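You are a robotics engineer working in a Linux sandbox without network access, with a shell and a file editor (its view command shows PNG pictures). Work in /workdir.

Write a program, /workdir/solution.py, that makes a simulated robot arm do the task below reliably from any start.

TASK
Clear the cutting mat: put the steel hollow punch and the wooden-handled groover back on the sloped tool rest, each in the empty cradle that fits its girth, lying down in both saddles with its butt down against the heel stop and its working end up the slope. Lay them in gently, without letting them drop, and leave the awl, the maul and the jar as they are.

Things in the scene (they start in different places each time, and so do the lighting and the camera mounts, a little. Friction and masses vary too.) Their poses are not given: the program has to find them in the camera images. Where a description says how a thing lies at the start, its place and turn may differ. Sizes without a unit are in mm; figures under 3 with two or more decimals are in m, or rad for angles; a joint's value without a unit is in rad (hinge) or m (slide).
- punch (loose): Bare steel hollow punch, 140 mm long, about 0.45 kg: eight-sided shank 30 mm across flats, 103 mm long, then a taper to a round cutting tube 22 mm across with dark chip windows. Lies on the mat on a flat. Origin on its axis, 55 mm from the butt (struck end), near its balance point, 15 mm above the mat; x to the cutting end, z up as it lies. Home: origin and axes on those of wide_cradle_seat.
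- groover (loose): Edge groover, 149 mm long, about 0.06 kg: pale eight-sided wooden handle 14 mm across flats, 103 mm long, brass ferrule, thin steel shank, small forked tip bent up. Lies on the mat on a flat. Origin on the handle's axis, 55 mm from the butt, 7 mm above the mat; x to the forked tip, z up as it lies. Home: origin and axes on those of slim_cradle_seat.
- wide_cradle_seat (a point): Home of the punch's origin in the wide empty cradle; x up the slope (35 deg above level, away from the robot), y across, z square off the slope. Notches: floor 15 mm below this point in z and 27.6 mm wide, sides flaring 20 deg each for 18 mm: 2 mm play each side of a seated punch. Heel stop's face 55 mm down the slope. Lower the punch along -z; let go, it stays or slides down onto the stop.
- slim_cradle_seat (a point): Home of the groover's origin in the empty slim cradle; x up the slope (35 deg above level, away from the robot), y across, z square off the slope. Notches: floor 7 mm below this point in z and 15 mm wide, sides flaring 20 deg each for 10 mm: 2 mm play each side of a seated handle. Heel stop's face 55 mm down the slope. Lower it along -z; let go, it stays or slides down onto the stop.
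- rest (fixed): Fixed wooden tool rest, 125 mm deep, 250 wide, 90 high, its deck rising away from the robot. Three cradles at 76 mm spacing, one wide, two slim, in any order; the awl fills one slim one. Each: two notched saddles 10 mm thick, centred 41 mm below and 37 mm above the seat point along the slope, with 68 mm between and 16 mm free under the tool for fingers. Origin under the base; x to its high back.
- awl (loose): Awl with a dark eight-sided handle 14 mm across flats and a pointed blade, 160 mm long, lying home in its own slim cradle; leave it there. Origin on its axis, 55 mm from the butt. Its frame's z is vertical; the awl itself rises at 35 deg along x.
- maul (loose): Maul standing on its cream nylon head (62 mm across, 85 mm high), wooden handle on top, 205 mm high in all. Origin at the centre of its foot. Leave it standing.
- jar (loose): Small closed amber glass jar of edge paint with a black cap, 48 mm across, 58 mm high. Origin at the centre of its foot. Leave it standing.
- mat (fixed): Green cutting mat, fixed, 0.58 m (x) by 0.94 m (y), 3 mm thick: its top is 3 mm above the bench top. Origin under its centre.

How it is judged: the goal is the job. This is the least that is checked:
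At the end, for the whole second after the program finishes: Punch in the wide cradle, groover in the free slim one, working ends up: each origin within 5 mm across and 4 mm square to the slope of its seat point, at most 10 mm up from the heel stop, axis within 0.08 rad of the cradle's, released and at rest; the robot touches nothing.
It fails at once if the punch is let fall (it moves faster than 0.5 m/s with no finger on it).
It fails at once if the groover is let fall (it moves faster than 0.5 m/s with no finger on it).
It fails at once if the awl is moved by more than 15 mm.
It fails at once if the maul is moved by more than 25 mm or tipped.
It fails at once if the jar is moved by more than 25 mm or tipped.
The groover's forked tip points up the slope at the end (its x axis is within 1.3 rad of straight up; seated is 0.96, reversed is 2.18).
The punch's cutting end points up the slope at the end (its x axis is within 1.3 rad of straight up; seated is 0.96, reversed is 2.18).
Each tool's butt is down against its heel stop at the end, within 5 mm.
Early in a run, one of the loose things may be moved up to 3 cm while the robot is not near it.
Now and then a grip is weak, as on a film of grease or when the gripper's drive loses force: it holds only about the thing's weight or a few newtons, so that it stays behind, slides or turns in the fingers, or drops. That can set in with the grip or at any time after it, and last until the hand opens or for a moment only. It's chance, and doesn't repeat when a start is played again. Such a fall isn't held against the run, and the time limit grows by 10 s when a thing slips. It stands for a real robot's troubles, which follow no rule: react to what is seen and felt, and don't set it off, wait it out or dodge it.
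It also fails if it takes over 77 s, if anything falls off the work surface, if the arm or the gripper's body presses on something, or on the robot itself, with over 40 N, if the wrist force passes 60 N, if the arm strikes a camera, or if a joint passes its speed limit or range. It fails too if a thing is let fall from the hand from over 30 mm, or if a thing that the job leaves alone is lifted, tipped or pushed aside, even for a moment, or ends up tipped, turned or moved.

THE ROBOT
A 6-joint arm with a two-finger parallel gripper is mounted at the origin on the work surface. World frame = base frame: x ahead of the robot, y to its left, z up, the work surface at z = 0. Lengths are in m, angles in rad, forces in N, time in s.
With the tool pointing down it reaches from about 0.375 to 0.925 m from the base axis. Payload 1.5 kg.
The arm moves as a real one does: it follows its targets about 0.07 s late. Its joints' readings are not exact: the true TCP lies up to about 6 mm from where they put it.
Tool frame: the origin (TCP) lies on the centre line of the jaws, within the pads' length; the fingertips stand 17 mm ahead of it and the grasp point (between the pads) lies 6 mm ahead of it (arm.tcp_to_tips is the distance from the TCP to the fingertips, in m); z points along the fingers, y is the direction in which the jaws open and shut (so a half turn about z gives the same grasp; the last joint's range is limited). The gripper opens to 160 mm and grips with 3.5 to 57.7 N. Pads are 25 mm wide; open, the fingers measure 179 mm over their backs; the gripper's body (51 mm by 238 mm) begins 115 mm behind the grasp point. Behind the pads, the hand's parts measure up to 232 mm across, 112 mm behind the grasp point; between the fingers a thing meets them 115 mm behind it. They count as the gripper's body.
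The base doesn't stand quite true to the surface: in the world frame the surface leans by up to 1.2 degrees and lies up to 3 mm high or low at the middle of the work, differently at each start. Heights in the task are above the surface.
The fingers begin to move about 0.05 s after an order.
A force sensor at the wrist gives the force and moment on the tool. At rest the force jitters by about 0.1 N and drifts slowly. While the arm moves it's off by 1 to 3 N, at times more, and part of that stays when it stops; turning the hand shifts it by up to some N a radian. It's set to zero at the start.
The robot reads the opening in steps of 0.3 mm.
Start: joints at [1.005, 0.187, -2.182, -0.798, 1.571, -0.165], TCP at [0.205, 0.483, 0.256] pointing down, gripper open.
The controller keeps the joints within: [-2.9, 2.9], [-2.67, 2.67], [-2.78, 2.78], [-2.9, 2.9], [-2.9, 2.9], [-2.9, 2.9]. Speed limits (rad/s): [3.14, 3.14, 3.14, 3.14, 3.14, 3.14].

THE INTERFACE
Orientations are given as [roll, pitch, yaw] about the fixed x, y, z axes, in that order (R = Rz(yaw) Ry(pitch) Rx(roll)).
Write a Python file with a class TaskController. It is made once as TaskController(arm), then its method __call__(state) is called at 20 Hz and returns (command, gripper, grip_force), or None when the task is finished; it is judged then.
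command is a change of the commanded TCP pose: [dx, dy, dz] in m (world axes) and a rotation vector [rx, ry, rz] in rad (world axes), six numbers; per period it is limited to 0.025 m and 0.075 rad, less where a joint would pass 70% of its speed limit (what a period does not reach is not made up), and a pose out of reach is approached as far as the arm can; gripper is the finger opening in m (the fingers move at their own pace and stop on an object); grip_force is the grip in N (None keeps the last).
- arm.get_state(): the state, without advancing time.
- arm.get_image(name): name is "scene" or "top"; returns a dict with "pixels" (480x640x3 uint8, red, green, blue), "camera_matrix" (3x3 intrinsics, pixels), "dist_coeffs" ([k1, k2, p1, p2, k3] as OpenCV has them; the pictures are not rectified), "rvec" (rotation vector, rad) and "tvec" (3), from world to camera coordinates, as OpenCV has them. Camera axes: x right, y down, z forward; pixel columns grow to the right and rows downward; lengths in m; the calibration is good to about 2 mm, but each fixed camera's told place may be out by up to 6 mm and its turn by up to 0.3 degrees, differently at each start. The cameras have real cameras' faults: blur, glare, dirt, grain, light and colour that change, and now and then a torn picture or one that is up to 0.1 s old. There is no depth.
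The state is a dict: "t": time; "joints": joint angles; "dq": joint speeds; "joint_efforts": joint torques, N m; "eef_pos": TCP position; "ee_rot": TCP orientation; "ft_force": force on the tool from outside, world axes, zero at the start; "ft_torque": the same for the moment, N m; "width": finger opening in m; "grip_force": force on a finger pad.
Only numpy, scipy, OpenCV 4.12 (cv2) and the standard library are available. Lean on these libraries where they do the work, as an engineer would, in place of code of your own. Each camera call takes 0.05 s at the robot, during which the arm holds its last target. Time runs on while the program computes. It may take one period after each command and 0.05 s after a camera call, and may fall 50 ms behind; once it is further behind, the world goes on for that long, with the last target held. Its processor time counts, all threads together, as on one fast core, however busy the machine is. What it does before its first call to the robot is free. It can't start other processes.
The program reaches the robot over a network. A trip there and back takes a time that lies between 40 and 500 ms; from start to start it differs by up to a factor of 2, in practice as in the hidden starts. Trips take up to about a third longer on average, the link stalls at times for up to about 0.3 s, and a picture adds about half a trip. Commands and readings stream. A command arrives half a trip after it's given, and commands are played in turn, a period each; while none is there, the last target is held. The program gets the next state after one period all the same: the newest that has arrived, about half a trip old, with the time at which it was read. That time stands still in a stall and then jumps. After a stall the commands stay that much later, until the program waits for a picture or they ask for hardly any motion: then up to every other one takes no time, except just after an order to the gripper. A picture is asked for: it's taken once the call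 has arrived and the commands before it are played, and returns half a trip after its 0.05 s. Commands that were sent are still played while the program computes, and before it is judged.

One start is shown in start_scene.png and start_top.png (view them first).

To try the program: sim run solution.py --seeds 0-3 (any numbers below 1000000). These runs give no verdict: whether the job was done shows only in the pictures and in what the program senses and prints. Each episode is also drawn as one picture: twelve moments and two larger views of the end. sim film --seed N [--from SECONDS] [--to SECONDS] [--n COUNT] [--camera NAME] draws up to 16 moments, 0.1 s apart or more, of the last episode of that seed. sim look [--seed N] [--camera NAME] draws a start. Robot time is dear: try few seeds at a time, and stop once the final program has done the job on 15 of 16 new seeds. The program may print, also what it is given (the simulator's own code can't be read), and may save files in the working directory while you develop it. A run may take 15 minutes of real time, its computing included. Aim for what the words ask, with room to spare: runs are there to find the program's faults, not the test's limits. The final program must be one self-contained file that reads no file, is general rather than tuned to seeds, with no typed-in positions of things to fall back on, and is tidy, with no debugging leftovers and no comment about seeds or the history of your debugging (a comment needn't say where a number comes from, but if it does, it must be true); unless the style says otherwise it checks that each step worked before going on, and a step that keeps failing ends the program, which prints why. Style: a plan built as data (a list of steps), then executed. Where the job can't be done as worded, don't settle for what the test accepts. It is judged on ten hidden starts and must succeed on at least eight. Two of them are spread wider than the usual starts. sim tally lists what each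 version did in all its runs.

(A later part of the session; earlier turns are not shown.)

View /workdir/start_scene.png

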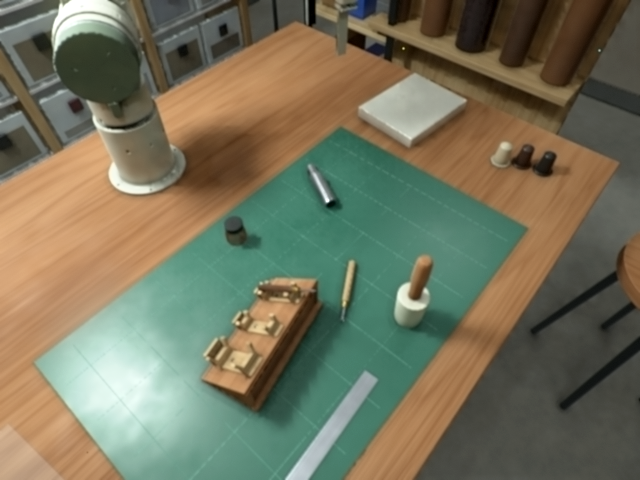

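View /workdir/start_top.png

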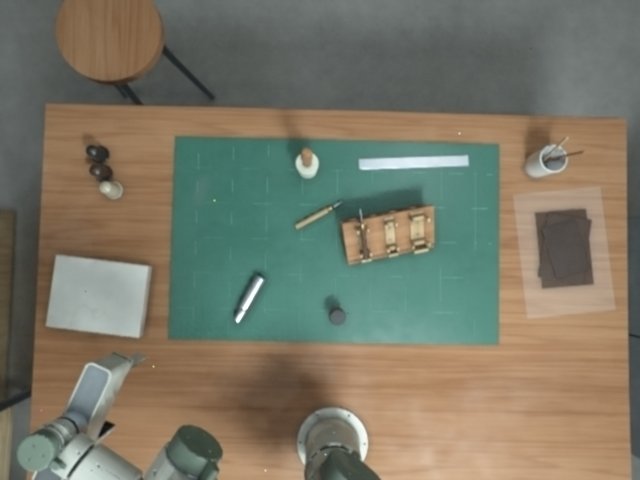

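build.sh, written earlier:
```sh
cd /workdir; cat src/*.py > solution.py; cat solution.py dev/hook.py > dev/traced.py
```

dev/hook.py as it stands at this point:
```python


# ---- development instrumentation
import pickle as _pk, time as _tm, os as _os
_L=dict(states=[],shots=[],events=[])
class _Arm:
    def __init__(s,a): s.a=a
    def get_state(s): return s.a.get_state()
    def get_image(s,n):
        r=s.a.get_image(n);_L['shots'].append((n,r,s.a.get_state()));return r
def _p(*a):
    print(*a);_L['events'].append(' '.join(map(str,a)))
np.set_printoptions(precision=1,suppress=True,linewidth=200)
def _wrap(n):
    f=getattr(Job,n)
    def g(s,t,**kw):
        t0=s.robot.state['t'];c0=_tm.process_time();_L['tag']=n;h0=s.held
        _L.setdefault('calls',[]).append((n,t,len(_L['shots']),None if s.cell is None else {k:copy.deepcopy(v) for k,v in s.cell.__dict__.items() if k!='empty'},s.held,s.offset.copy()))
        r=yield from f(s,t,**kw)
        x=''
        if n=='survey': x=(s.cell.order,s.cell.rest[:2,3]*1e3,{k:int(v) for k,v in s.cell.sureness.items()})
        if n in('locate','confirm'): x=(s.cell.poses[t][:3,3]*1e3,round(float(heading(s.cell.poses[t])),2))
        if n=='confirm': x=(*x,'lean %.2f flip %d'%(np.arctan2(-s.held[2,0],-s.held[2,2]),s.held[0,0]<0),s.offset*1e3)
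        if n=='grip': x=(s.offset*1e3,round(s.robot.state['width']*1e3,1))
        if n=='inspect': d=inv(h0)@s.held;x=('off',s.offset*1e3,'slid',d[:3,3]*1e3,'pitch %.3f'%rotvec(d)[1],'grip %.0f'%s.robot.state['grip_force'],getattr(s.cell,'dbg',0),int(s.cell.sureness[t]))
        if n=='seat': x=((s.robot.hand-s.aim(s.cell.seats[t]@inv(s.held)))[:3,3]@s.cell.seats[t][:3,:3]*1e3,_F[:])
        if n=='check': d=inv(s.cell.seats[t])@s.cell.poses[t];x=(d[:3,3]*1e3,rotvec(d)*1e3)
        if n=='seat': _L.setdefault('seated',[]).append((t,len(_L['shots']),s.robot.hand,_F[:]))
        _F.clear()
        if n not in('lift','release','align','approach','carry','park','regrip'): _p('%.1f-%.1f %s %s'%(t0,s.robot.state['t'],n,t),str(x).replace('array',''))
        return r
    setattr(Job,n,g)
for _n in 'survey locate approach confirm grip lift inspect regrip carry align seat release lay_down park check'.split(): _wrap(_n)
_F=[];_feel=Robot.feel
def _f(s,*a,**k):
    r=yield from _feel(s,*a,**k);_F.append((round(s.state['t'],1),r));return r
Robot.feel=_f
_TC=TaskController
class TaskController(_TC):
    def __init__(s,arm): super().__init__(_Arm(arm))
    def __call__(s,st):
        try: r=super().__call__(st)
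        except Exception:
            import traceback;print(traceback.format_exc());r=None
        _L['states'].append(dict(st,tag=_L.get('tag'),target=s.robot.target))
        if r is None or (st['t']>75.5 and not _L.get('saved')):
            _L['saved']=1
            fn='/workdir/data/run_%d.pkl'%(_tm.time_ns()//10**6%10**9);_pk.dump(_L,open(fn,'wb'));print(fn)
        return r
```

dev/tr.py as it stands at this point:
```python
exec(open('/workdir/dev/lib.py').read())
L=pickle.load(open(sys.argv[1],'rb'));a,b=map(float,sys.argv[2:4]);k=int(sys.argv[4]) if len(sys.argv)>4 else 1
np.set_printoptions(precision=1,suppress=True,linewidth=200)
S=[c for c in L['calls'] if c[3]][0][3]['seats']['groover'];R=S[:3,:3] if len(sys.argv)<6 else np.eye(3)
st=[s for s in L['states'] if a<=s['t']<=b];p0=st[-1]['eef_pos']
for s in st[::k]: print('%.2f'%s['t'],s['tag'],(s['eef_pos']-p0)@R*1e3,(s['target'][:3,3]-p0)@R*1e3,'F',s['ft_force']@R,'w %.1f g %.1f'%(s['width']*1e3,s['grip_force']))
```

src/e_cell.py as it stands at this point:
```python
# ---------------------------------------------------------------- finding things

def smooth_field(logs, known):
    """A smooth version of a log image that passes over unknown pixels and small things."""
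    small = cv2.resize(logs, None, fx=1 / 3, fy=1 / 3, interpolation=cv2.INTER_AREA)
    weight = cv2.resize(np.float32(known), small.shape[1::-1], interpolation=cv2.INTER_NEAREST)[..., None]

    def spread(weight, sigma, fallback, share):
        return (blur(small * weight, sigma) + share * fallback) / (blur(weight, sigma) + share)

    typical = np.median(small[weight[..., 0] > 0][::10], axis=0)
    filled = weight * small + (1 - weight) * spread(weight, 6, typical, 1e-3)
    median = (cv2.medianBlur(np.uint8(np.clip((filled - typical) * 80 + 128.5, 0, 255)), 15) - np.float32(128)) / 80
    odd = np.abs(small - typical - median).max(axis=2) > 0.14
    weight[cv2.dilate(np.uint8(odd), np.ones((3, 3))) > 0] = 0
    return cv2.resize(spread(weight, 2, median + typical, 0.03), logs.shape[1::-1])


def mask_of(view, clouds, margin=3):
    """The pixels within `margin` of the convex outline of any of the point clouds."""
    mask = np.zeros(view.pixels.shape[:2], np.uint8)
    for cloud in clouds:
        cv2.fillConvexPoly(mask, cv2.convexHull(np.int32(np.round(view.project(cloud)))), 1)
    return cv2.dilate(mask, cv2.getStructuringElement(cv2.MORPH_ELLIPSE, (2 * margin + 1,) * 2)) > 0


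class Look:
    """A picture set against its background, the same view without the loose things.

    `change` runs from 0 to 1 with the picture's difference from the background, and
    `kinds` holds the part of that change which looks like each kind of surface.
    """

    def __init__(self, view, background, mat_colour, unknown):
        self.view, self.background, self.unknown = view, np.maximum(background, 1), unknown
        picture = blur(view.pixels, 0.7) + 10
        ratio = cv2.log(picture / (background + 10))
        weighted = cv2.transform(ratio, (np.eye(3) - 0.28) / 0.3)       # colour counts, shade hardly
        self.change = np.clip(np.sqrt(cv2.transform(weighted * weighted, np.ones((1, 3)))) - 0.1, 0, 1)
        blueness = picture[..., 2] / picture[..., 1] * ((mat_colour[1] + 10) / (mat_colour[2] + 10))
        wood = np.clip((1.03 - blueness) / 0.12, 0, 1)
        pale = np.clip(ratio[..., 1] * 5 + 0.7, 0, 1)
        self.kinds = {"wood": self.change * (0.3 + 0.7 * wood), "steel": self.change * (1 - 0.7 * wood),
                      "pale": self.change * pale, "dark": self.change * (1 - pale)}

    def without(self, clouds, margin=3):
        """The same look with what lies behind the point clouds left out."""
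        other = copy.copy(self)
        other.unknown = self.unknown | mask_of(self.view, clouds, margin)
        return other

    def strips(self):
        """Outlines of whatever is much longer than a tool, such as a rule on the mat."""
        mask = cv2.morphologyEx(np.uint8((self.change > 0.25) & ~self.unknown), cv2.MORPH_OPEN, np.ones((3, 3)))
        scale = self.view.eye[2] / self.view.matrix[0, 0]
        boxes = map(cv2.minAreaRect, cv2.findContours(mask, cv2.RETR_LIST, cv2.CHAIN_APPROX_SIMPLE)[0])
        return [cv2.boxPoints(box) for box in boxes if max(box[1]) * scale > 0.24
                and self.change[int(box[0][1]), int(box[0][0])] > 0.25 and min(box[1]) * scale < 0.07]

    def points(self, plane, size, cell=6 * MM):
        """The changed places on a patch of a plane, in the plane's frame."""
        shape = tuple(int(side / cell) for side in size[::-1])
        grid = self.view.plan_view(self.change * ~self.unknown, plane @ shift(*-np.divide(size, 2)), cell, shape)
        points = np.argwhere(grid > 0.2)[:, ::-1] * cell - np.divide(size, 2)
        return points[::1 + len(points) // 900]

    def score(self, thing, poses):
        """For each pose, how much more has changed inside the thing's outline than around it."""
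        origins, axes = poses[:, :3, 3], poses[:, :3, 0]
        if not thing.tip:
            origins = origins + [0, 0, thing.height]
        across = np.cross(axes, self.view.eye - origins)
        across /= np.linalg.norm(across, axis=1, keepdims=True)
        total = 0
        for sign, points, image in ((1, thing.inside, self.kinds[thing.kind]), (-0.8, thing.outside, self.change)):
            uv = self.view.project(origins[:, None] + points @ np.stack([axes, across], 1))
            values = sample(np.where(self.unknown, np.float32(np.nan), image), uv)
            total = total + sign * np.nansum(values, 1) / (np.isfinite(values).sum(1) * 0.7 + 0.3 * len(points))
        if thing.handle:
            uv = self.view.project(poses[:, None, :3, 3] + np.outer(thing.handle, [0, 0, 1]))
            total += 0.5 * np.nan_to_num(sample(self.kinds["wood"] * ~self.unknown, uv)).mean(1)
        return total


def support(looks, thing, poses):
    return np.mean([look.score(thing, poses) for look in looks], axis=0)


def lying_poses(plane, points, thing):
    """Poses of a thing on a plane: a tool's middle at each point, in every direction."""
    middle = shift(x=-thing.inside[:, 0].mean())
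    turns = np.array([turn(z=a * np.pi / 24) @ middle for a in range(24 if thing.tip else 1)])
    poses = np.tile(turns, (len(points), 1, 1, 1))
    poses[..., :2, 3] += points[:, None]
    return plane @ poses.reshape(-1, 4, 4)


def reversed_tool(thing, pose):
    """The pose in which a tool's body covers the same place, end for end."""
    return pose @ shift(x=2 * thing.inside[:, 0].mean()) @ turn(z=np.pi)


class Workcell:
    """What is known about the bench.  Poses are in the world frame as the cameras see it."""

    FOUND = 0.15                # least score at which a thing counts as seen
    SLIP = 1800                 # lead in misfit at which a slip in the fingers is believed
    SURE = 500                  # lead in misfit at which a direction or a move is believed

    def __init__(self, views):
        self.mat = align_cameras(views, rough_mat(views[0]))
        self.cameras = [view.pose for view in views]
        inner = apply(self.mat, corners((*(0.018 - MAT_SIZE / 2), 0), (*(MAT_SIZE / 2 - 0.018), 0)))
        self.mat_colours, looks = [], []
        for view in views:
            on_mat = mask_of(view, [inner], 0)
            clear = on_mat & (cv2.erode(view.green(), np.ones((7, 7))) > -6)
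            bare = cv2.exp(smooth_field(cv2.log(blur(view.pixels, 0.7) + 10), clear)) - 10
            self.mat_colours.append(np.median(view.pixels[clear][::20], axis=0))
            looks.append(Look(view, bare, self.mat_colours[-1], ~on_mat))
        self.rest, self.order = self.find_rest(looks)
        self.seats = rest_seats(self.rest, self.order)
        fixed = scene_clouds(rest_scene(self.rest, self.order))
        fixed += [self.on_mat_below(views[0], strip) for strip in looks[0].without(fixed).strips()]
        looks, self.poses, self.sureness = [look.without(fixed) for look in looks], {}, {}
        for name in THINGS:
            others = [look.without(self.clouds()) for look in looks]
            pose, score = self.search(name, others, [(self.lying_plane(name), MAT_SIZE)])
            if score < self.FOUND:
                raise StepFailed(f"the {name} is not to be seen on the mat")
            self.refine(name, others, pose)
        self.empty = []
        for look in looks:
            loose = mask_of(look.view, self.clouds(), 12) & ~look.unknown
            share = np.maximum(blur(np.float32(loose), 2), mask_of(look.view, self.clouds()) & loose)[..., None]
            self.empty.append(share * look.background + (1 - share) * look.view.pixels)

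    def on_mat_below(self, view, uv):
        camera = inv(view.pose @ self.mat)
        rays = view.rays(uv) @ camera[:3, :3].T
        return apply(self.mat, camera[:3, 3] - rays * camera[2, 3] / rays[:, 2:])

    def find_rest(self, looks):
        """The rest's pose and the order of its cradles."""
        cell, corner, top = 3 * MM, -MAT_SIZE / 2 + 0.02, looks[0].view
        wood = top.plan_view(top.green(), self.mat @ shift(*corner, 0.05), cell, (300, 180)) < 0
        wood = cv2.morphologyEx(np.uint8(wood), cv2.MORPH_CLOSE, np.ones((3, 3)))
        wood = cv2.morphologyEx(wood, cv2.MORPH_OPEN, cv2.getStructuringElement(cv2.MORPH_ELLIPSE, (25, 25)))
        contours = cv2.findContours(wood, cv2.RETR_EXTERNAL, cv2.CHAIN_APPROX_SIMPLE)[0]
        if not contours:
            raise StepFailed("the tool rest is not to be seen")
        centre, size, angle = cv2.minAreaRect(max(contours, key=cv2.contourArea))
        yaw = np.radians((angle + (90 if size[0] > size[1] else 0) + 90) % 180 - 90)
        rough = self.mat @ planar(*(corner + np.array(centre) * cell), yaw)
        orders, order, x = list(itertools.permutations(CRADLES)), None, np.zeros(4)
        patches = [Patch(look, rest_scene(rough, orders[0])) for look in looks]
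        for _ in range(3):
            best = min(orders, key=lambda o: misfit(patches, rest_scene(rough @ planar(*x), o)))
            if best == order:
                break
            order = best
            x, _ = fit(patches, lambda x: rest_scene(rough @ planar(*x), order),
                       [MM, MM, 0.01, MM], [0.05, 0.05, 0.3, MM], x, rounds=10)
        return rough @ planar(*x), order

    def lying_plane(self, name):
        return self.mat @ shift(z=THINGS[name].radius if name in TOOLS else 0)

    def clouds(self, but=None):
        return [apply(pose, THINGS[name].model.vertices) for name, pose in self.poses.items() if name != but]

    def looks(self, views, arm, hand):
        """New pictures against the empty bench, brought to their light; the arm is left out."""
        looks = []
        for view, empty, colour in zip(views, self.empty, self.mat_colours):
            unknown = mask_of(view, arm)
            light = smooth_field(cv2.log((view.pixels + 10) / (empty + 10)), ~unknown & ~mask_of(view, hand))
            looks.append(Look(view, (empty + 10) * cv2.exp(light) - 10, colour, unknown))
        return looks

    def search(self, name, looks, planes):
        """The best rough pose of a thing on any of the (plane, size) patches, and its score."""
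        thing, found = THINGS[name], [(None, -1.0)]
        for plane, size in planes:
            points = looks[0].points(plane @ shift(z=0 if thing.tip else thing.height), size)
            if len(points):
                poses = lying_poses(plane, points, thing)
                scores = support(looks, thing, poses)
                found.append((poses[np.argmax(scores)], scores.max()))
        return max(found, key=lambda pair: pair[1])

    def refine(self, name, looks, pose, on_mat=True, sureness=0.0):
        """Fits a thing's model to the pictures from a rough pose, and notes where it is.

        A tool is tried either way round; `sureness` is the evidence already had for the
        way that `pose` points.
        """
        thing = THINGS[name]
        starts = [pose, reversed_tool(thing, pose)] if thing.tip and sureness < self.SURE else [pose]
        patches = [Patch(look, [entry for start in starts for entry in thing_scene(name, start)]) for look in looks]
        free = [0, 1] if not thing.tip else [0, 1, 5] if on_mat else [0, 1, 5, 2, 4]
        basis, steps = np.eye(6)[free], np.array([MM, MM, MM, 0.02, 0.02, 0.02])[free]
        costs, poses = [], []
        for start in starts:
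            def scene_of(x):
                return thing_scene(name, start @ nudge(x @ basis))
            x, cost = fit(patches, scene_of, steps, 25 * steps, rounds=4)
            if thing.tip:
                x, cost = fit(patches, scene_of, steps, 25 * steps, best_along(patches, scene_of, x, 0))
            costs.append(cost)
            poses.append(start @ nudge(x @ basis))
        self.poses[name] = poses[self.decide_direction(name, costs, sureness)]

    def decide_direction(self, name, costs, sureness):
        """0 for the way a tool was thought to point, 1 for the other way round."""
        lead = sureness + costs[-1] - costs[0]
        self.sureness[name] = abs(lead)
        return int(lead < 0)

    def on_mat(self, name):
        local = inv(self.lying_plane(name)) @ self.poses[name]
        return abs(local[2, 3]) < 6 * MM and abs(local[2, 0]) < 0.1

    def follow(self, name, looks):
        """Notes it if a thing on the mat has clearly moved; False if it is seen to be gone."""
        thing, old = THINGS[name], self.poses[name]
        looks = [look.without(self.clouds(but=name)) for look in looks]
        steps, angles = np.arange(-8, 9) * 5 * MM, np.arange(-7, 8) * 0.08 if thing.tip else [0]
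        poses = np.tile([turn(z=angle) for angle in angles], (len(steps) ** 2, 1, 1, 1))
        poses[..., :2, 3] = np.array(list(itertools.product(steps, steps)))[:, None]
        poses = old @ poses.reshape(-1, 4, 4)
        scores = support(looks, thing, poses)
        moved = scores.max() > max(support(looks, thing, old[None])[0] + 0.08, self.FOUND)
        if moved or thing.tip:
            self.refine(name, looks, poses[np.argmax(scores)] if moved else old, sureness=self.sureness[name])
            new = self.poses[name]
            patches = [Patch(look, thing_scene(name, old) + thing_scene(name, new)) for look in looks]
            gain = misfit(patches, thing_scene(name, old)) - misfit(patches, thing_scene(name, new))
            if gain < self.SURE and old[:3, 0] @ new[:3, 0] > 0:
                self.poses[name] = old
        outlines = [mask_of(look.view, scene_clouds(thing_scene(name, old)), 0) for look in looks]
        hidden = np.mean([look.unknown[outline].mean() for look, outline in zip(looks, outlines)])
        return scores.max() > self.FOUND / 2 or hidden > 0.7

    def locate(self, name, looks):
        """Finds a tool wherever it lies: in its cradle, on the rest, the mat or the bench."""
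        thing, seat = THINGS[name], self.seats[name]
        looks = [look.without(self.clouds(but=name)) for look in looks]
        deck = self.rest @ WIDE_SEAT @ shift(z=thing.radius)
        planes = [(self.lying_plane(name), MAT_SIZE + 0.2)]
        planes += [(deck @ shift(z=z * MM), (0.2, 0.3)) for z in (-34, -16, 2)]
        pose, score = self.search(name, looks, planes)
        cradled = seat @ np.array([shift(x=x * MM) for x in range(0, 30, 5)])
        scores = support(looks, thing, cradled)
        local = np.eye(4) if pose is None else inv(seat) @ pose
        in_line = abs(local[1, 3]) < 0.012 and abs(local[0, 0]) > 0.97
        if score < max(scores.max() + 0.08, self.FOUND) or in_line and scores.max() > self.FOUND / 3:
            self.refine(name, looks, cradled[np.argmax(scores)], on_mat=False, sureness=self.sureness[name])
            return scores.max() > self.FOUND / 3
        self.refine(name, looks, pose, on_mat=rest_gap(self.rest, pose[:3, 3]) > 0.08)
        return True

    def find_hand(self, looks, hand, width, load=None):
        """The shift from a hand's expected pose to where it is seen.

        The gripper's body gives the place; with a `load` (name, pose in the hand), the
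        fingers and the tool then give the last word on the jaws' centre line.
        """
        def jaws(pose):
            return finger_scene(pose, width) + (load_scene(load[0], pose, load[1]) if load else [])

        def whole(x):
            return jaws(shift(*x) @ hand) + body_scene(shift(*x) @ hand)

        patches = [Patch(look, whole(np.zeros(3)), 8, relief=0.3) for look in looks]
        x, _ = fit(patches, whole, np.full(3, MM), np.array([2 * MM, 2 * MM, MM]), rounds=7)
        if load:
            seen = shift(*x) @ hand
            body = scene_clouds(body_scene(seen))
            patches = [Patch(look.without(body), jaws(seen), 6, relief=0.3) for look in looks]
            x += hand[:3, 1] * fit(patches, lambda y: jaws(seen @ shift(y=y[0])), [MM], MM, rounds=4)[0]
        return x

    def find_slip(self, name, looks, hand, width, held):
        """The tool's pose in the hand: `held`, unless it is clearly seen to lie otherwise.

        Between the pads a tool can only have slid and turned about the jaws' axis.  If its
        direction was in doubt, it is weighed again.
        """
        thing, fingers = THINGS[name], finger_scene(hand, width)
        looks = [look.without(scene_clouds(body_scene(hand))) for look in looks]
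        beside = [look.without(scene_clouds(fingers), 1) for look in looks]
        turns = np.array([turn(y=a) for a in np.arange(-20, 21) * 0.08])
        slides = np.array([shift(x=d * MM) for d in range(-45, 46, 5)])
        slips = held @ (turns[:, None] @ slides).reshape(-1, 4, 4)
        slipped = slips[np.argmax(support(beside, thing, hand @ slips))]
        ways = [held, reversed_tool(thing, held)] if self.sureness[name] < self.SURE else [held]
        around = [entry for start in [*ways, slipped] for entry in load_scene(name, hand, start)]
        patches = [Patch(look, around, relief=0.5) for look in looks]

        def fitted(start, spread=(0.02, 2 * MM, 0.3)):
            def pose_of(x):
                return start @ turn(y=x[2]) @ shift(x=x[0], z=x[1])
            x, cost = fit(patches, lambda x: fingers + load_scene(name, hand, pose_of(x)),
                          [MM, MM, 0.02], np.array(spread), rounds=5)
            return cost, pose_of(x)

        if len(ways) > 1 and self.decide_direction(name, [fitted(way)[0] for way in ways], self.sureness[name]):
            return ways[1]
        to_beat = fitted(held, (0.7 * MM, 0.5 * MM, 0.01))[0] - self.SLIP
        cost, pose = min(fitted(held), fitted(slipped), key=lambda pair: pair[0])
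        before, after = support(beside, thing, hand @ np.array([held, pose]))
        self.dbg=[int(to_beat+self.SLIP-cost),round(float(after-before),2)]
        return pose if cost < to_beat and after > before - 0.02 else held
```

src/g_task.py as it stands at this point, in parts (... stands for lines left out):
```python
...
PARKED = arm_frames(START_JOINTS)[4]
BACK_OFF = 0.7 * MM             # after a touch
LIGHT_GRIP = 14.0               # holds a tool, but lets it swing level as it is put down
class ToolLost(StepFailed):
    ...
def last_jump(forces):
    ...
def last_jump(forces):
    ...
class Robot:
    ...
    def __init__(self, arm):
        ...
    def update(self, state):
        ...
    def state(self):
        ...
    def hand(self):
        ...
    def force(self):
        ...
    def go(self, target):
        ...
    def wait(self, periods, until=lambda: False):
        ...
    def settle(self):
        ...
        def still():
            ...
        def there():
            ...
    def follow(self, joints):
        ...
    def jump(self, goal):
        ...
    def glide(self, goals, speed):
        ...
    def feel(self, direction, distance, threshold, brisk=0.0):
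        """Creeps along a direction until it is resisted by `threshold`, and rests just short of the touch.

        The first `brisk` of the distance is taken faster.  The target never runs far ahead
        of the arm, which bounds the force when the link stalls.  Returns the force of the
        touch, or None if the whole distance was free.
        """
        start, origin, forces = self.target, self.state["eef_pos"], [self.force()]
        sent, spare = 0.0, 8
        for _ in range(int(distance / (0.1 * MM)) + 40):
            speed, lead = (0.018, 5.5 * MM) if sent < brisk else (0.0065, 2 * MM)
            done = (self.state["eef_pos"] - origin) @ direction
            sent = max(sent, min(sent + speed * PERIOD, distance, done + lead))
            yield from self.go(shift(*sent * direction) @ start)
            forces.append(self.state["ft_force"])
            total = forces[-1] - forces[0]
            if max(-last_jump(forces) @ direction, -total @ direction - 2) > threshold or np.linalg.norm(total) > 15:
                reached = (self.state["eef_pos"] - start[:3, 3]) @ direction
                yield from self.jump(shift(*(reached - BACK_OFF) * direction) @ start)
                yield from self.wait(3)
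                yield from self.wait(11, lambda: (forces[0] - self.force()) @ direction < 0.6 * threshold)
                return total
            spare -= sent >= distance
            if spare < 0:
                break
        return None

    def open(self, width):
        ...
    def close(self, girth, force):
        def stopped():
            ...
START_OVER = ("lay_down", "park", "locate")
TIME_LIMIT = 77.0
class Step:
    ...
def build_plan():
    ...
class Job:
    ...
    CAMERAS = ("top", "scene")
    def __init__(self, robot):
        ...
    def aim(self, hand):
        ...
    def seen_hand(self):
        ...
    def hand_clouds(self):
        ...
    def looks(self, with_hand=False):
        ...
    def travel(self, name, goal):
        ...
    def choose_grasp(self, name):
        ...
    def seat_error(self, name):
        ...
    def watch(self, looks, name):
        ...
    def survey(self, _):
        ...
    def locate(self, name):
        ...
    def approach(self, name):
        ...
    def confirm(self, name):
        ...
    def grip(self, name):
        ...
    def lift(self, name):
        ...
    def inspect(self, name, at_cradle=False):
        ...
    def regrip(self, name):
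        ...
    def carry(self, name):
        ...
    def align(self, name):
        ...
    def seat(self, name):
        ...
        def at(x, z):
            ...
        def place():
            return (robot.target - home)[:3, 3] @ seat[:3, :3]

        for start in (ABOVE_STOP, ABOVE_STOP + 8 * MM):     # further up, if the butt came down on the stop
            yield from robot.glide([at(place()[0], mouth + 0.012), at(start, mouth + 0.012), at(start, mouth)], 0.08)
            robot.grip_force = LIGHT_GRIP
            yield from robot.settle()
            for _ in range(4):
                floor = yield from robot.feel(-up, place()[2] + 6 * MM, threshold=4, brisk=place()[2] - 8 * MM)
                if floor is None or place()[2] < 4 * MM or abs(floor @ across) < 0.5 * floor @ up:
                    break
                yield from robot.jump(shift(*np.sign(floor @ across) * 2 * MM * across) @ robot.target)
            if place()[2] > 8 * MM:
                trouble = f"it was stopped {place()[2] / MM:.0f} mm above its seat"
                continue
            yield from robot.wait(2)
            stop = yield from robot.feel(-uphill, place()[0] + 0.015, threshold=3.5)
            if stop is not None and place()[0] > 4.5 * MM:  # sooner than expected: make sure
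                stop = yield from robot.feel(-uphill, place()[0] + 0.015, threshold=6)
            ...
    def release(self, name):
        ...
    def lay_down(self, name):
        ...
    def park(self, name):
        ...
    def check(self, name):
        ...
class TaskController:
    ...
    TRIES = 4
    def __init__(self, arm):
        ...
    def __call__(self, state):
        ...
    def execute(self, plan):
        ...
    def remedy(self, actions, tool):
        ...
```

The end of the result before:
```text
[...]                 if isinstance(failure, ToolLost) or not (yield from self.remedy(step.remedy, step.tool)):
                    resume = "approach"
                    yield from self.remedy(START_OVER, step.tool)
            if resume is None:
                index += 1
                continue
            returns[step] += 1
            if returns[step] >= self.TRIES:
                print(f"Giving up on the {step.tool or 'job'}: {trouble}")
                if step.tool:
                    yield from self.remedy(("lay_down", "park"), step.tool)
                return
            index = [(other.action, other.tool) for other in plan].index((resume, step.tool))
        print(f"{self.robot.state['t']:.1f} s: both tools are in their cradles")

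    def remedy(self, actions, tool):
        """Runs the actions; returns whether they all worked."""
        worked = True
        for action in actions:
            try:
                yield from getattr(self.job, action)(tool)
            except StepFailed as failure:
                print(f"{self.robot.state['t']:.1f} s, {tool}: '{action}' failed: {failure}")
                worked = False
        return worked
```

```bash
cd /workdir && export OPENBLAS_NUM_THREADS=1; cat > dev/go.sh <<'E'
cd /workdir; sh build.sh; sim run dev/traced.py --seeds $1 > data/last.txt
python - <<'P'
import re,os
seed=None
for l in open('/workdir/data/last.txt'):
    m=re.match(r'seed (\d+):',l)
    if m: seed=m.group(1)
    if l.strip().startswith('/workdir/data/run_'):
        os.replace(l.strip(),f'/workdir/data/t{seed}.pkl');continue
    print(l.rstrip().replace('peaks (forces smoothed over 0.04 s; joint_speed as a share of its limit)','').replace("'slid', ([0., 0., 0.]), 'pitch 0.000', ",''))
P
E
sed -i "s/'lift','release','align'/'lift','release','align','locate'/" dev/hook.py; sh dev/go.sh 29,39,110
```

```text
seed 29: ran (67.69 s, 6.25 s of it while the program computed)
  : {'wrist_N': 26.65, 'joint_speed': 0.45}
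  printed:
    0.0-3.4 survey None (('punch', 'awl', 'groover'), ([ 540.2, -171.4]), {'maul': 0, 'groover': 595, 'jar': 0, 'punch': 2220})
    5.2-7.7 confirm punch (([643.4, 144.8,  14.7]), 1.4, 'lean -0.15 flip 0', ([ 5.9, -3.3,  1.2]))
    7.7-11.9 grip punch (([ 5.9, -3.3,  1.4]), 29.6)
    12.9-14.2 inspect punch ('off', ([ 5.9, -3.3,  1.4]), 'grip 50', [206, 0.0], 2220)
    14.2-20.0 lay_down punch
    20.7-22.0 confirm punch (([572.4,  96.4,  15.5]), 1.37, 'lean 0.15 flip 0', ([ 5.9, -3.3,  1.4]))
    22.0-26.2 grip punch (([ 5.9, -3.3,  1. ]), 29.9)
    27.2-28.5 inspect punch ('off', ([ 5.9, -3.3,  1. ]), 'grip 49', [66, -0.01], 2220)
    30.7-32.0 inspect punch ('off', ([ 4.8, -3.6,  0.9]), 'grip 49', [236, 0.01], 2220)
    32.0-39.9 seat punch (([-0.1, -0.3,  1.4]), [(37.2, ([-3.2,  0.8,  4. ])), (39.9, ([ 3.3, -0.7,  1.9]))])
    42.7-43.9 confirm groover (([425.8, 342.3,   2.9]), -0.42, 'lean 0.00 flip 0', ([ 4.7, -3.6,  1.2]))
    43.9-48.1 grip groover (([ 4.7, -3.6,  0.6]), 13.7)
    49.1-50.3 inspect groover ('off', ([ 4.7, -3.6,  0.6]), 'grip 35', [785, 0.04], 595)
    52.9-54.5 inspect groover ('off', ([ 4.7, -3.7,  0.5]), 'grip 35', [810, -0.05], 595)
    54.5-60.9 seat groover (([ 1. , -0.2,  1.3]), [(58.5, ([-4.6,  0.8,  4.6])), (60.9, ([ 5.1, -1.1,  1.5]))])
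    62.1-65.8 check punch (([-8. , -0.9,  2.3]), ([ -0. , -24.9,  31. ]))
    65.8-65.8 check groover (([ 0. , -1.1, -2.4]), ([-0. , -8.2, -4.9]))
    65.8 s: both tools are in their cradles
seed 39: ran (67.52 s, 6.52 s of it while the program computed)
  : {'wrist_N': 31.49, 'joint_speed': 0.54}
  printed:
    0.0-3.0 survey None (('groover', 'punch', 'awl'), ([ 578.9, -166.4]), {'maul': 0, 'groover': 1825, 'jar': 0, 'punch': 1839})
    4.5-5.4 confirm punch (([583.9, 238.9,  20. ]), 1.64, 'lean 0.00 flip 0', ([3.7, 2.8, 1.4]))
    5.4-10.0 grip punch (([3.7, 2.8, 1.2]), 29.9)
    11.0-12.0 inspect punch ('off', ([3.7, 2.8, 1.2]), 'grip 50', [189, 0.01], 1839)
    14.3-16.0 inspect punch ('off', ([ 3.7, -0.2,  1.3]), 'grip 50', [588, 0.04], 1839)
    16.0-22.9 seat punch (([-1.9, -0.3,  5.1]), [(20.3, ([-3.9,  0.6,  3.8])), (22.9, ([ 4.1, -0.8,  1.6]))])
    26.6-27.6 confirm groover (([624.1,  47.7,  10.2]), -2.88, 'lean 0.60 flip 0', ([3.6, 0.5, 2.6]))
    27.6-31.9 grip groover (([3.6, 0.6, 1.9]), 13.1)
    32.9-34.0 inspect groover ('off', ([3.6, 0.6, 1.9]), 'grip 35', [91, -0.0], 1825)
    34.0-44.1 lay_down groover
    45.0-46.0 confirm groover (([571.7,  55.5,   9.5]), 2.42, 'lean 0.15 flip 0', ([3.9, 2.1, 1.5]))
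    46.0-50.2 grip groover (([3.9, 2.1, 1.9]), 13.7)
    51.2-52.0 inspect groover ('off', ([3.9, 2.1, 1.9]), 'grip 35', [420, 0.03], 1825)
    54.7-55.7 inspect groover ('off', ([ 3.7, -0.1,  2.7]), 'grip 35', [222, -0.01], 1825)
    55.7-61.5 seat groover (([-0.3, -0.3,  2.8]), [(59.1, ([-6.8,  1. ,  7. ])), (61.5, ([ 3.9, -0.1,  0.4]))])
    62.5-65.6 check punch (([-0.5, -0.4,  1.7]), ([ 0. , -4.4, -6.2]))
    65.6-65.6 check groover (([11.2,  0.1, -0.8]), ([ -0. , -79.2, -24.2]))
    65.6 s: both tools are in their cradles
seed 110: stopped at 77.00 s: out of time (77.0 s, 6.58 s of it while the program computed)
  : {'wrist_N': 24.09, 'joint_speed': 0.54}
  printed:
    0.0-3.6 survey None (('groover', 'punch', 'awl'), ([ 608.3, -168.8]), {'maul': 0, 'groover': 1868, 'jar': 0, 'punch': 1286})
    6.2-7.4 confirm punch (([674.3,  91.1,  16.8]), -1.58, 'lean 0.60 flip 0', ([-0.7, -0.5,  1.5]))
    7.4-12.0 grip punch (([-0.7, -0.5,  0.5]), 29.9)
    13.0-14.4 inspect punch ('off', ([-0.7, -0.5,  0.5]), 'grip 49', [6, -0.0], 1286)
    16.7-18.2 inspect punch ('off', ([-2.4, -1.9,  6. ]), 'grip 49', [178, -0.0], 1286)
    56.8 s, punch: 'seat' failed: the heel stop was not felt
    56.8-63.5 lay_down punch
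    64.4-65.3 confirm punch (([ 412.3, -348.3,   10.6]), -0.03, 'lean 0.00 flip 0', ([-3. , -2.9,  4.8]))
    65.3-69.0 grip punch (([-2.9, -2.8, -0.3]), 29.6)
    70.0-71.3 inspect punch ('off', ([-2.9, -2.8, -0.3]), 'grip 50', [274, -0.02], 1286)
    73.0-74.3 inspect punch ('off', ([-4.2, -1.4, -0.1]), 'grip 50', [119, -0.02], 1286)
seed 29 drawn, picture: /workdir/pics/film_21_29.png
seed 39 drawn, picture: /workdir/pics/film_21_39.png
seed 110 drawn, picture: /workdir/pics/film_21_110.png
3 run
```

```bash
cd /workdir && export OPENBLAS_NUM_THREADS=1; sed -i "s/\['seats'\]\['groover'\]/['seats']['groover']/" dev/tr.py; ls data/t*.pkl; python dev/tr.py data/t110.pkl 18 57 7; sim film --seed 110 --from 16 --to 57 --n 12
```

```text
data/t110.pkl
data/t29.pkl
data/t39.pkl
18.18 seat [ 4.4 -1.4 50.1] [ 4.2 -1.5 50.1] F [-6.8 -1.  -1.7] w 29.9 g 49.5
19.53 seat [ 4.2 -1.4 50. ] [ 3.9 -0.6 34.6] F [-6.8 -1.1 -1.7] w 29.9 g 49.5
19.88 seat [ 3.8 -0.3 34.1] [ 2.4 -0.1 18. ] F [-6.6 -0.8 -2. ] w 29.9 g 49.5
20.24 seat [ 2.   0.1 17.5] [ 2.4 -0.1 17.8] F [-7.1 -0.9 -2.4] w 30.1 g 13.9
20.59 seat [ 2.5 -0.1 17.6] [ 2.4 -0.1 13.3] F [-7.  -1.1 -1.8] w 30.1 g 13.9
20.94 seat [ 2.5 -0.  12.4] [ 2.4 -0.1  8.1] F [-6.5 -0.8 -2.2] w 30.1 g 13.9
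21.28 seat [ 2.5 -0.1  7.2] [ 2.4 -0.1  2.1] F [-7.  -0.9 -1.7] w 30.1 g 13.9
21.64 seat [2.2 0.1 1.7] [ 2.4 -0.1  0.8] F [-7.3 -0.8 -1.9] w 30.1 g 13.9
21.99 seat [ 2.7 -0.1  0.5] [ 2.4 -0.1 -1.1] F [-6.9 -0.9 -1.7] w 30.1 g 13.9
22.33 seat [ 2.6 -0.1 -0.7] [ 2.4 -0.1  0.1] F [-7.8  3.2 18.5] w 30.1 g 13.9
22.69 seat [ 3.4  0.1 -0.4] [ 2.4 -0.1  0.1] F [-6.8 -1.  -1.9] w 30.1 g 13.9
23.04 seat [ 2.4  0.3 -0.1] [ 0.1 -0.1  0.1] F [-6.4 -1.2 -1.6] w 30.1 g 13.9
23.39 seat [ 0.5 -0.2  0.5] [-2.  -0.1  0.1] F [-6.6 -1.  -1.7] w 30.1 g 13.9
23.74 seat [ 0.2 -0.2  0.3] [ 0.9 -0.1  0.1] F [-2.2 -0.9 -0.8] w 29.9 g 13.9
24.09 seat [ 0.3 -0.5 -0.2] [ 0.9 -0.1  0.1] F [-2.3 -0.4 -1. ] w 29.9 g 13.9
24.44 seat [ 0.3 -0.3 -0. ] [ 0.6 -0.1  0.1] F [-3.4 -1.  -1.6] w 30.1 g 13.9
24.78 seat [ 0.3 -0.3  0. ] [-1.  -0.1  0.1] F [-4.2 -1.2 -1.9] w 30.1 g 13.9
25.14 seat [0.3 0.  0.3] [-1.1 -0.1  0.1] F [-3.1 -1.8 -1.7] w 30.1 g 13.9
25.49 seat [ 0.2 -0.   0.1] [-1.1 -0.1  0.1] F [-1.3 -1.6 -1.1] w 30.1 g 13.9
25.84 seat [ 0.2 -0.   0.1] [-1.1 -0.1  0.1] F [ 0.1 -1.7 -0.8] w 30.1 g 13.9
26.17 seat [ 0.2 -0.   0.1] [-1.2 -0.1  0.1] F [ 0.2 -1.7 -0.9] w 30.1 g 13.9
26.54 seat [ 0.2 -0.   0.1] [-1.2 -0.1  0.1] F [ 0.2 -1.6 -0.8] w 30.1 g 13.9
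26.88 seat [ 0.2 -0.   0.1] [-1.2 -0.1  0.1] F [ 0.2 -1.6 -0.8] w 30.1 g 13.9
27.24 seat [ 0.2 -0.   0.1] [-1.2 -0.1  0.1] F [ 0.2 -1.6 -0.9] w 30.1 g 13.9
27.57 seat [ 0.2 -0.   0.1] [-1.2 -0.1  0.1] F [ 0.1 -1.7 -0.8] w 30.1 g 13.9
27.93 seat [ 0.2 -0.   0.1] [-1.2 -0.1  0.1] F [ 0.2 -1.6 -0.9] w 30.1 g 13.9
28.29 seat [ 0.2 -0.1  0.1] [-1.2 -0.1  0.1] F [ 0.3 -1.7 -1. ] w 30.1 g 13.9
28.63 seat [ 0.2 -0.   0.1] [-1.2 -0.1  0.1] F [ 0.2 -1.8 -0.9] w 30.1 g 13.9
28.98 seat [ 0.2 -0.   0.1] [-1.2 -0.1  0.1] F [ 0.2 -1.7 -0.9] w 30.1 g 13.9
29.34 seat [ 0.2 -0.   0.1] [-1.2 -0.1  0.1] F [ 0.2 -1.7 -0.9] w 30.1 g 13.9
29.69 seat [ 0.2 -0.   0.1] [-1.2 -0.1  0.1] F [ 0.2 -1.7 -0.9] w 30.1 g 13.9
30.04 seat [ 0.2 -0.   0.1] [-1.2 -0.1  0.1] F [ 0.2 -1.8 -0.9] w 30.1 g 13.9
30.39 seat [ 0.2 -0.   0.1] [-1.2 -0.1  0.1] F [ 0.2 -1.7 -0.8] w 30.1 g 13.9
30.73 seat [ 0.2 -0.   0.1] [-1.2 -0.1  0.1] F [ 0.3 -1.6 -0.8] w 30.1 g 13.9
31.09 seat [ 0.2 -0.   0.1] [-1.2 -0.1  0.1] F [ 0.1 -1.7 -0.8] w 30.1 g 13.9
31.45 seat [ 0.2 -0.   0.1] [-1.2 -0.1  0.1] F [ 0.2 -1.8 -0.9] w 30.1 g 13.9
31.79 seat [ 0.2 -0.   0.1] [-1.2 -0.1  0.1] F [ 0.1 -1.7 -0.9] w 30.1 g 13.9
32.13 seat [ 0.2 -0.1  0.1] [-1.2 -0.1  0.1] F [ 0.2 -1.7 -0.9] w 30.1 g 13.9
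32.49 seat [ 0.2 -0.   0.1] [-1.2 -0.1  0.1] F [ 0.2 -1.8 -0.9] w 30.1 g 13.9
32.84 seat [ 0.2 -0.1  0.1] [-1.2 -0.1  0.1] F [ 0.1 -1.7 -0.9] w 30.1 g 13.9
33.18 seat [ 0.2 -0.   0.1] [-1.2 -0.1  0.1] F [ 0.1 -1.7 -0.9] w 30.1 g 13.9
33.54 seat [ 0.2 -0.   0.1] [-1.2 -0.1  0.1] F [ 0.2 -1.7 -0.9] w 30.1 g 13.9
33.88 seat [ 0.2 -0.   0.1] [-1.2 -0.1  0.1] F [ 0.2 -1.8 -0.8] w 30.1 g 13.9
34.24 seat [ 0.2 -0.   0.1] [-1.2 -0.1  0.1] F [ 0.1 -1.7 -0.9] w 30.1 g 13.9
34.59 seat [ 0.2 -0.   0.1] [-1.2 -0.1  0.1] F [ 0.2 -1.7 -0.7] w 30.1 g 13.9
34.94 seat [ 0.2 -0.   0.1] [-1.2 -0.1  0.1] F [ 0.1 -1.7 -0.9] w 30.1 g 13.9
35.11 seat [ 0.2 -0.   0.1] [-1.2 -0.1  0.1] F [ 0.2 -1.7 -1. ] w 30.1 g 13.9
35.64 seat [ 0.2 -0.   0.1] [-1.2 -0.1  0.1] F [ 0.2 -1.8 -0.9] w 30.1 g 13.9
35.97 seat [ 0.2 -0.   0.1] [-1.2 -0.1  0.1] F [ 0.2 -1.8 -0.8] w 30.1 g 13.9
36.35 seat [ 0.2 -0.1  0.1] [-1.2 -0.1  0.1] F [ 0.1 -1.6 -0.8] w 30.1 g 13.9
36.69 seat [ 0.2 -0.1  0.1] [-1.2 -0.1  0.1] F [ 0.1 -1.6 -0.9] w 30.1 g 13.9
37.03 seat [ 0.2 -0.   0.1] [-1.2 -0.1  0.1] F [ 0.2 -1.6 -0.9] w 30.1 g 13.9
37.39 seat [ 0.2 -0.   0.1] [-1.1 -0.2  5.4] F [ 0.3 -1.7 -0.9] w 30.1 g 13.9
37.73 seat [-0.2  1.   7.2] [ 2.8 -0.2 27.4] F [ 0.4 -1.  -3.5] w 29.9 g 14.0
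38.08 seat [ 2.3  0.1 27.8] [10.4 -0.2 18.5] F [-6.8 -0.9 -0. ] w 29.9 g 14.0
38.44 seat [ 7.8  0.5 17.1] [10.4 -0.1 17.8] F [-7.6 -0.5 -2.5] w 29.9 g 14.0
38.77 seat [10.   0.  17.5] [10.4 -0.1 15.1] F [-6.8 -0.8 -1.6] w 29.9 g 14.0
39.14 seat [11.2 -0.2 14.4] [10.4 -0.1  9.7] F [-7.2 -1.  -1.6] w 29.9 g 14.0
39.48 seat [10.8 -0.1  9.1] [10.4 -0.1  4.1] F [-6.8 -1.  -1.8] w 29.9 g 14.0
39.83 seat [10.7 -0.   3.2] [10.4 -0.1  1.9] F [-6.8 -0.9 -2. ] w 29.9 g 14.0
40.18 seat [10.6 -0.1  1.8] [10.4 -0.1  0.2] F [-6.9 -0.9 -1.5] w 29.9 g 14.0
40.54 seat [10.6 -0.1  0. ] [10.4 -0.1 -1.5] F [-6.7  0.   1.7] w 29.9 g 14.0
40.89 seat [10.8 -0.2 -0.8] [10.4 -0.1 -0. ] F [-7.5  4.  23.1] w 29.9 g 14.0
41.25 seat [11.2 -0.  -0.5] [ 9.7 -0.1 -0. ] F [-6.6 -1.1 -0.4] w 29.9 g 14.0
41.59 seat [ 9.1  0.6 -0.3] [ 7.4 -0.1 -0. ] F [-7.1 -1.  -1.8] w 29.9 g 14.0
41.94 seat [ 7.9 -0.   0.3] [ 5.2 -0.1 -0. ] F [-6.7 -0.8 -1.9] w 29.9 g 14.0
42.29 seat [ 5.1 -0.1 -0. ] [ 2.9 -0.1 -0. ] F [-7.  -1.  -1.7] w 29.9 g 14.0
42.63 seat [ 3.2 -0.1 -0. ] [ 0.6 -0.1 -0. ] F [-6.9 -0.9 -1.9] w 29.9 g 14.0
42.99 seat [ 0.8 -0.1 -0.1] [-1.7 -0.1 -0. ] F [-6.9 -0.9 -1.7] w 29.9 g 14.0
43.33 seat [ 0.  -0.1  0. ] [-2.9 -0.1 -0. ] F [-4.3 -0.7 -1.1] w 29.9 g 14.0
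43.68 seat [-0.  -0.1  0.1] [ 0.7 -0.1 -0. ] F [ 1.3 -0.3  0.6] w 29.9 g 14.0
44.04 seat [ 0.  -0.4 -0.2] [ 0.7 -0.1 -0. ] F [-2.  -0.8 -2.8] w 29.9 g 14.0
44.38 seat [ 0.1 -0.4 -0. ] [-0.9 -0.1 -0. ] F [-3.4 -0.9 -2.4] w 29.9 g 14.0
44.72 seat [ 0.  -0.2  0.3] [-1.3 -0.1 -0. ] F [-3.2 -1.5 -2.2] w 29.9 g 14.0
45.08 seat [0.  0.  0.1] [-1.3 -0.1 -0. ] F [-1.4 -1.8 -0.9] w 29.9 g 14.0
45.43 seat [0. 0. 0.] [-1.4 -0.1 -0. ] F [ 0.4 -1.5 -0.3] w 29.9 g 14.0
45.79 seat [ 0.  0. -0.] [-1.4 -0.1 -0. ] F [ 0.5 -1.6 -0.2] w 29.9 g 14.0
46.15 seat [ 0.  0. -0.] [-1.4 -0.1 -0. ] F [ 0.5 -1.4 -0.2] w 29.9 g 14.0
46.49 seat [ 0.  0. -0.] [-1.4 -0.1 -0. ] F [ 0.5 -1.4 -0.4] w 29.9 g 14.0
46.84 seat [ 0. -0.  0.] [-1.4 -0.1 -0. ] F [ 0.5 -1.4 -0.3] w 29.9 g 14.0
47.17 seat [ 0. -0.  0.] [-1.4 -0.1 -0. ] F [ 0.4 -1.5 -0.2] w 29.9 g 14.0
47.54 seat [ 0. -0. -0.] [-1.4 -0.1 -0. ] F [ 0.5 -1.4 -0.4] w 29.9 g 14.0
47.89 seat [ 0. -0. -0.] [-1.4 -0.1 -0. ] F [ 0.5 -1.5 -0.3] w 29.9 g 14.0
48.24 seat [ 0.  0. -0.] [-1.4 -0.1 -0. ] F [ 0.5 -1.5 -0.4] w 29.9 g 14.0
48.59 seat [ 0. -0. -0.] [-1.4 -0.1 -0. ] F [ 0.5 -1.4 -0.3] w 29.9 g 14.0
48.94 seat [ 0. -0. -0.] [-1.4 -0.1 -0. ] F [ 0.5 -1.4 -0.3] w 29.9 g 14.0
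49.28 seat [-0.  0. -0.] [-1.4 -0.1 -0. ] F [ 0.5 -1.2 -0.3] w 29.9 g 14.0
49.64 seat [ 0. -0. -0.] [-1.4 -0.1 -0. ] F [ 0.5 -1.4 -0.4] w 29.9 g 14.0
49.99 seat [ 0. -0.  0.] [-1.4 -0.1 -0. ] F [ 0.4 -1.4 -0.3] w 29.9 g 14.0
50.33 seat [ 0. -0. -0.] [-1.4 -0.1 -0. ] F [ 0.5 -1.4 -0.3] w 29.9 g 14.0
50.67 seat [ 0. -0. -0.] [-1.4 -0.1 -0. ] F [ 0.4 -1.4 -0.3] w 29.9 g 14.0
51.04 seat [ 0.  0. -0.] [-1.4 -0.1 -0. ] F [ 0.5 -1.4 -0.3] w 29.9 g 14.0
51.39 seat [ 0. -0.  0.] [-1.4 -0.1 -0. ] F [ 0.4 -1.3 -0.3] w 29.9 g 14.0
51.74 seat [ 0. -0. -0.] [-1.4 -0.1 -0. ] F [ 0.4 -1.4 -0.4] w 29.9 g 14.0
52.08 seat [-0.  0. -0.] [-1.4 -0.1 -0. ] F [ 0.6 -1.4 -0.4] w 29.9 g 14.0
52.43 seat [ 0. -0. -0.] [-1.4 -0.1 -0. ] F [ 0.5 -1.4 -0.4] w 29.9 g 14.0
52.79 seat [ 0. -0. -0.] [-1.4 -0.1 -0. ] F [ 0.5 -1.4 -0.4] w 29.9 g 14.0
53.14 seat [ 0. -0. -0.] [-1.4 -0.1 -0. ] F [ 0.5 -1.4 -0.4] w 29.9 g 14.0
53.48 seat [-0. -0. -0.] [-1.4 -0.1 -0. ] F [ 0.5 -1.4 -0.3] w 29.9 g 14.0
53.84 seat [ 0. -0. -0.] [-1.4 -0.1 -0. ] F [ 0.4 -1.4 -0.3] w 29.9 g 14.0
54.19 seat [ 0.  0. -0.] [-1.4 -0.1 -0. ] F [ 0.6 -1.4 -0.3] w 29.9 g 14.0
54.54 seat [ 0. -0.  0.] [-1.4 -0.1 -0. ] F [ 0.4 -1.3 -0.4] w 29.9 g 14.0
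54.88 seat [ 0. -0. -0.] [-1.4 -0.1 -0. ] F [ 0.5 -1.5 -0.3] w 29.9 g 14.0
55.24 seat [ 0. -0. -0.] [-1.4 -0.1 -0. ] F [ 0.5 -1.5 -0.4] w 29.9 g 14.0
55.58 seat [-0.  0. -0.] [-1.4 -0.1 -0. ] F [ 0.5 -1.3 -0.4] w 29.9 g 14.0
55.93 seat [ 0. -0.  0.] [-1.4 -0.1 -0. ] F [ 0.5 -1.3 -0.2] w 29.9 g 14.0
56.29 seat [ 0. -0. -0.] [-1.4 -0.1 -0. ] F [ 0.6 -1.4 -0.3] w 29.9 g 14.0
56.64 seat [ 0. -0. -0.] [-1.4 -0.1 -0. ] F [ 0.5 -1.4 -0.5] w 29.9 g 14.0
56.99 lay_down [0. 0. 0.] [-1.3 -0.2  3.6] F [ 0.4 -1.5 -0.4] w 29.9 g 14.0
picture: /workdir/pics/part_0_110.png
```

```bash
cd /workdir && export OPENBLAS_NUM_THREADS=1; python - <<'E'
exec(open('dev/sub.py').read())
sub('src/e_cell.py',[("np.array([2 * MM, 2 * MM, MM]), rounds=7)","np.array([2, 2, ZS if load else 1]) * MM, rounds=7)")])
sub('src/g_task.py',[
("        sent, spare = 0.0, 8\n","        sent, spare, progress = 0.0, 8, []\n"),
("            done = (self.state[\"eef_pos\"] - origin) @ direction\n            sent = max(sent, min(sent + speed * PERIOD, distance, done + lead))\n","            progress.append((self.state[\"eef_pos\"] - origin) @ direction)\n            sent = max(sent, min(sent + speed * PERIOD, distance, progress[-1] + lead))\n"),
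("            if max(-last_jump(forces) @ direction, -total @ direction - 2) > threshold or np.linalg.norm(total) > 15:\n",
"            resistance = max(-last_jump(forces) @ direction, -total @ direction - 2)\n            blocked = len(progress) > 24 and progress[-1] - progress[-20] < 0.3 * MM\n            if resistance > threshold or blocked or np.linalg.norm(total) > 15:\n"),
("threshold=6)","threshold=3)"),("place()[0] > 4.5 * MM","place()[0] > 5 * MM"),
("place()[0] + 0.015, threshold=3.5","place()[0] + 0.015, threshold=3")])
E
cat > dev/al.py <<'E'
exec(open('/workdir/dev/lib.py').read())
from multiprocessing import Pool
def one(fn):
  global ZS
  L=load(fn);c=L['cell'];truth={i:h for t,i,h,F in L.get('seated',[])};out=[]
  if '110' in fn: truth[12]=arm_frames([s for s in L['states'] if s['t']>30][0]['joints'])[4]
  for call in L['calls']:
    n,t,i,d,held,off=call
    if n=='align' and i+2 in truth or n=='align' and '110' in fn and i<12:
      looks,hand,st=looks_at(L,call);looks=[l.without(c.clouds(but=t)) for l in looks];r=[]
      for ZS in(1,.4,.1):
        O=off+c.find_hand(looks,shift(*off)@hand,st['width'],(t,held));r+=list((inv(c.seats[t])@shift(*O)@truth.get(i+2,truth.get(12))@held)[:3,3]*1e3)
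      out.append((fn+' '+t,r))
  return out
with Pool(4) as p: R=sum(p.map(one,sys.argv[1:]),[])
for x in R: print('%25s'%x[0],np.round(x[1],1))
A=np.array([x[1] for x in R]);print(A.mean(0),A.std(0))
E
python dev/al.py data/s[0-9]*.pkl data/t[0-9]*.pkl
```

```text
       data/s20.pkl punch [ 3.2 -0.1  2.1  3.4 -0.1  2.1  3.8 -0.2  2.3]
     data/s20.pkl groover [ 0.7  0.   1.7  0.2 -0.1  0.9 -0.2  1.   0.5]
       data/s29.pkl punch [ 0.6 -0.1  1.5  0.5 -0.1  1.5  0.4 -0.2  1.6]
       data/s29.pkl punch [-9.  -0.2  2.4 -8.9 -0.4  2.3 -8.9 -0.5  2.3]
       data/s39.pkl punch [ 0.1 -0.   3.9  0.7 -0.1  4.2  0.4 -0.2  4. ]
     data/s39.pkl groover [-2.9 -0.1  3.1 -2.9 -0.3  3.  -3.7 -0.1  2.6]
        data/s4.pkl punch [-2.8 -0.1  0.6 -2.4 -0.1  0.9 -1.8  0.   1.4]
      data/s4.pkl groover [-1.4  0.1  1.1 -0.9  0.1  1.5 -0.7  0.   1.6]
       data/s43.pkl punch [ 1.4  0.1  3.8  0.1 -0.1  3.3 -0.6 -0.1  3. ]
     data/s43.pkl groover [ 1.8 -0.3  3.8  0.8 -0.   3.5 -0.  -0.1  2.8]
        data/s6.pkl punch [-5.1  0.   3.5 -5.9  0.   3.2 -6.2  0.2  3. ]
      data/s6.pkl groover [-2.7 -0.2  2.4 -2.6  0.1  2.4 -2.9  0.3  2.4]
      data/t110.pkl punch [ 6.  -0.1  5.5  2.2  0.9  2.9  0.9  1.2  2.4]
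       data/t29.pkl punch [-0.1 -0.4  1.4 -0.1 -0.4  1.4 -0.  -0.3  1.5]
     data/t29.pkl groover [ 0.9 -0.1  1.3  1.  -0.2  1.3  1.1 -0.2  1.4]
       data/t39.pkl punch [-1.9 -0.3  5.1 -1.8 -0.3  5.1 -2.  -0.3  5.1]
     data/t39.pkl groover [-0.4 -0.3  2.8 -1.  -0.2  2.4 -1.2 -0.3  2.4]
[-0.69 -0.13  2.69 -1.05 -0.06  2.47 -1.27  0.02  2.35] [3.27 0.14 1.37 2.88 0.29 1.14 2.85 0.44 1.04]
```

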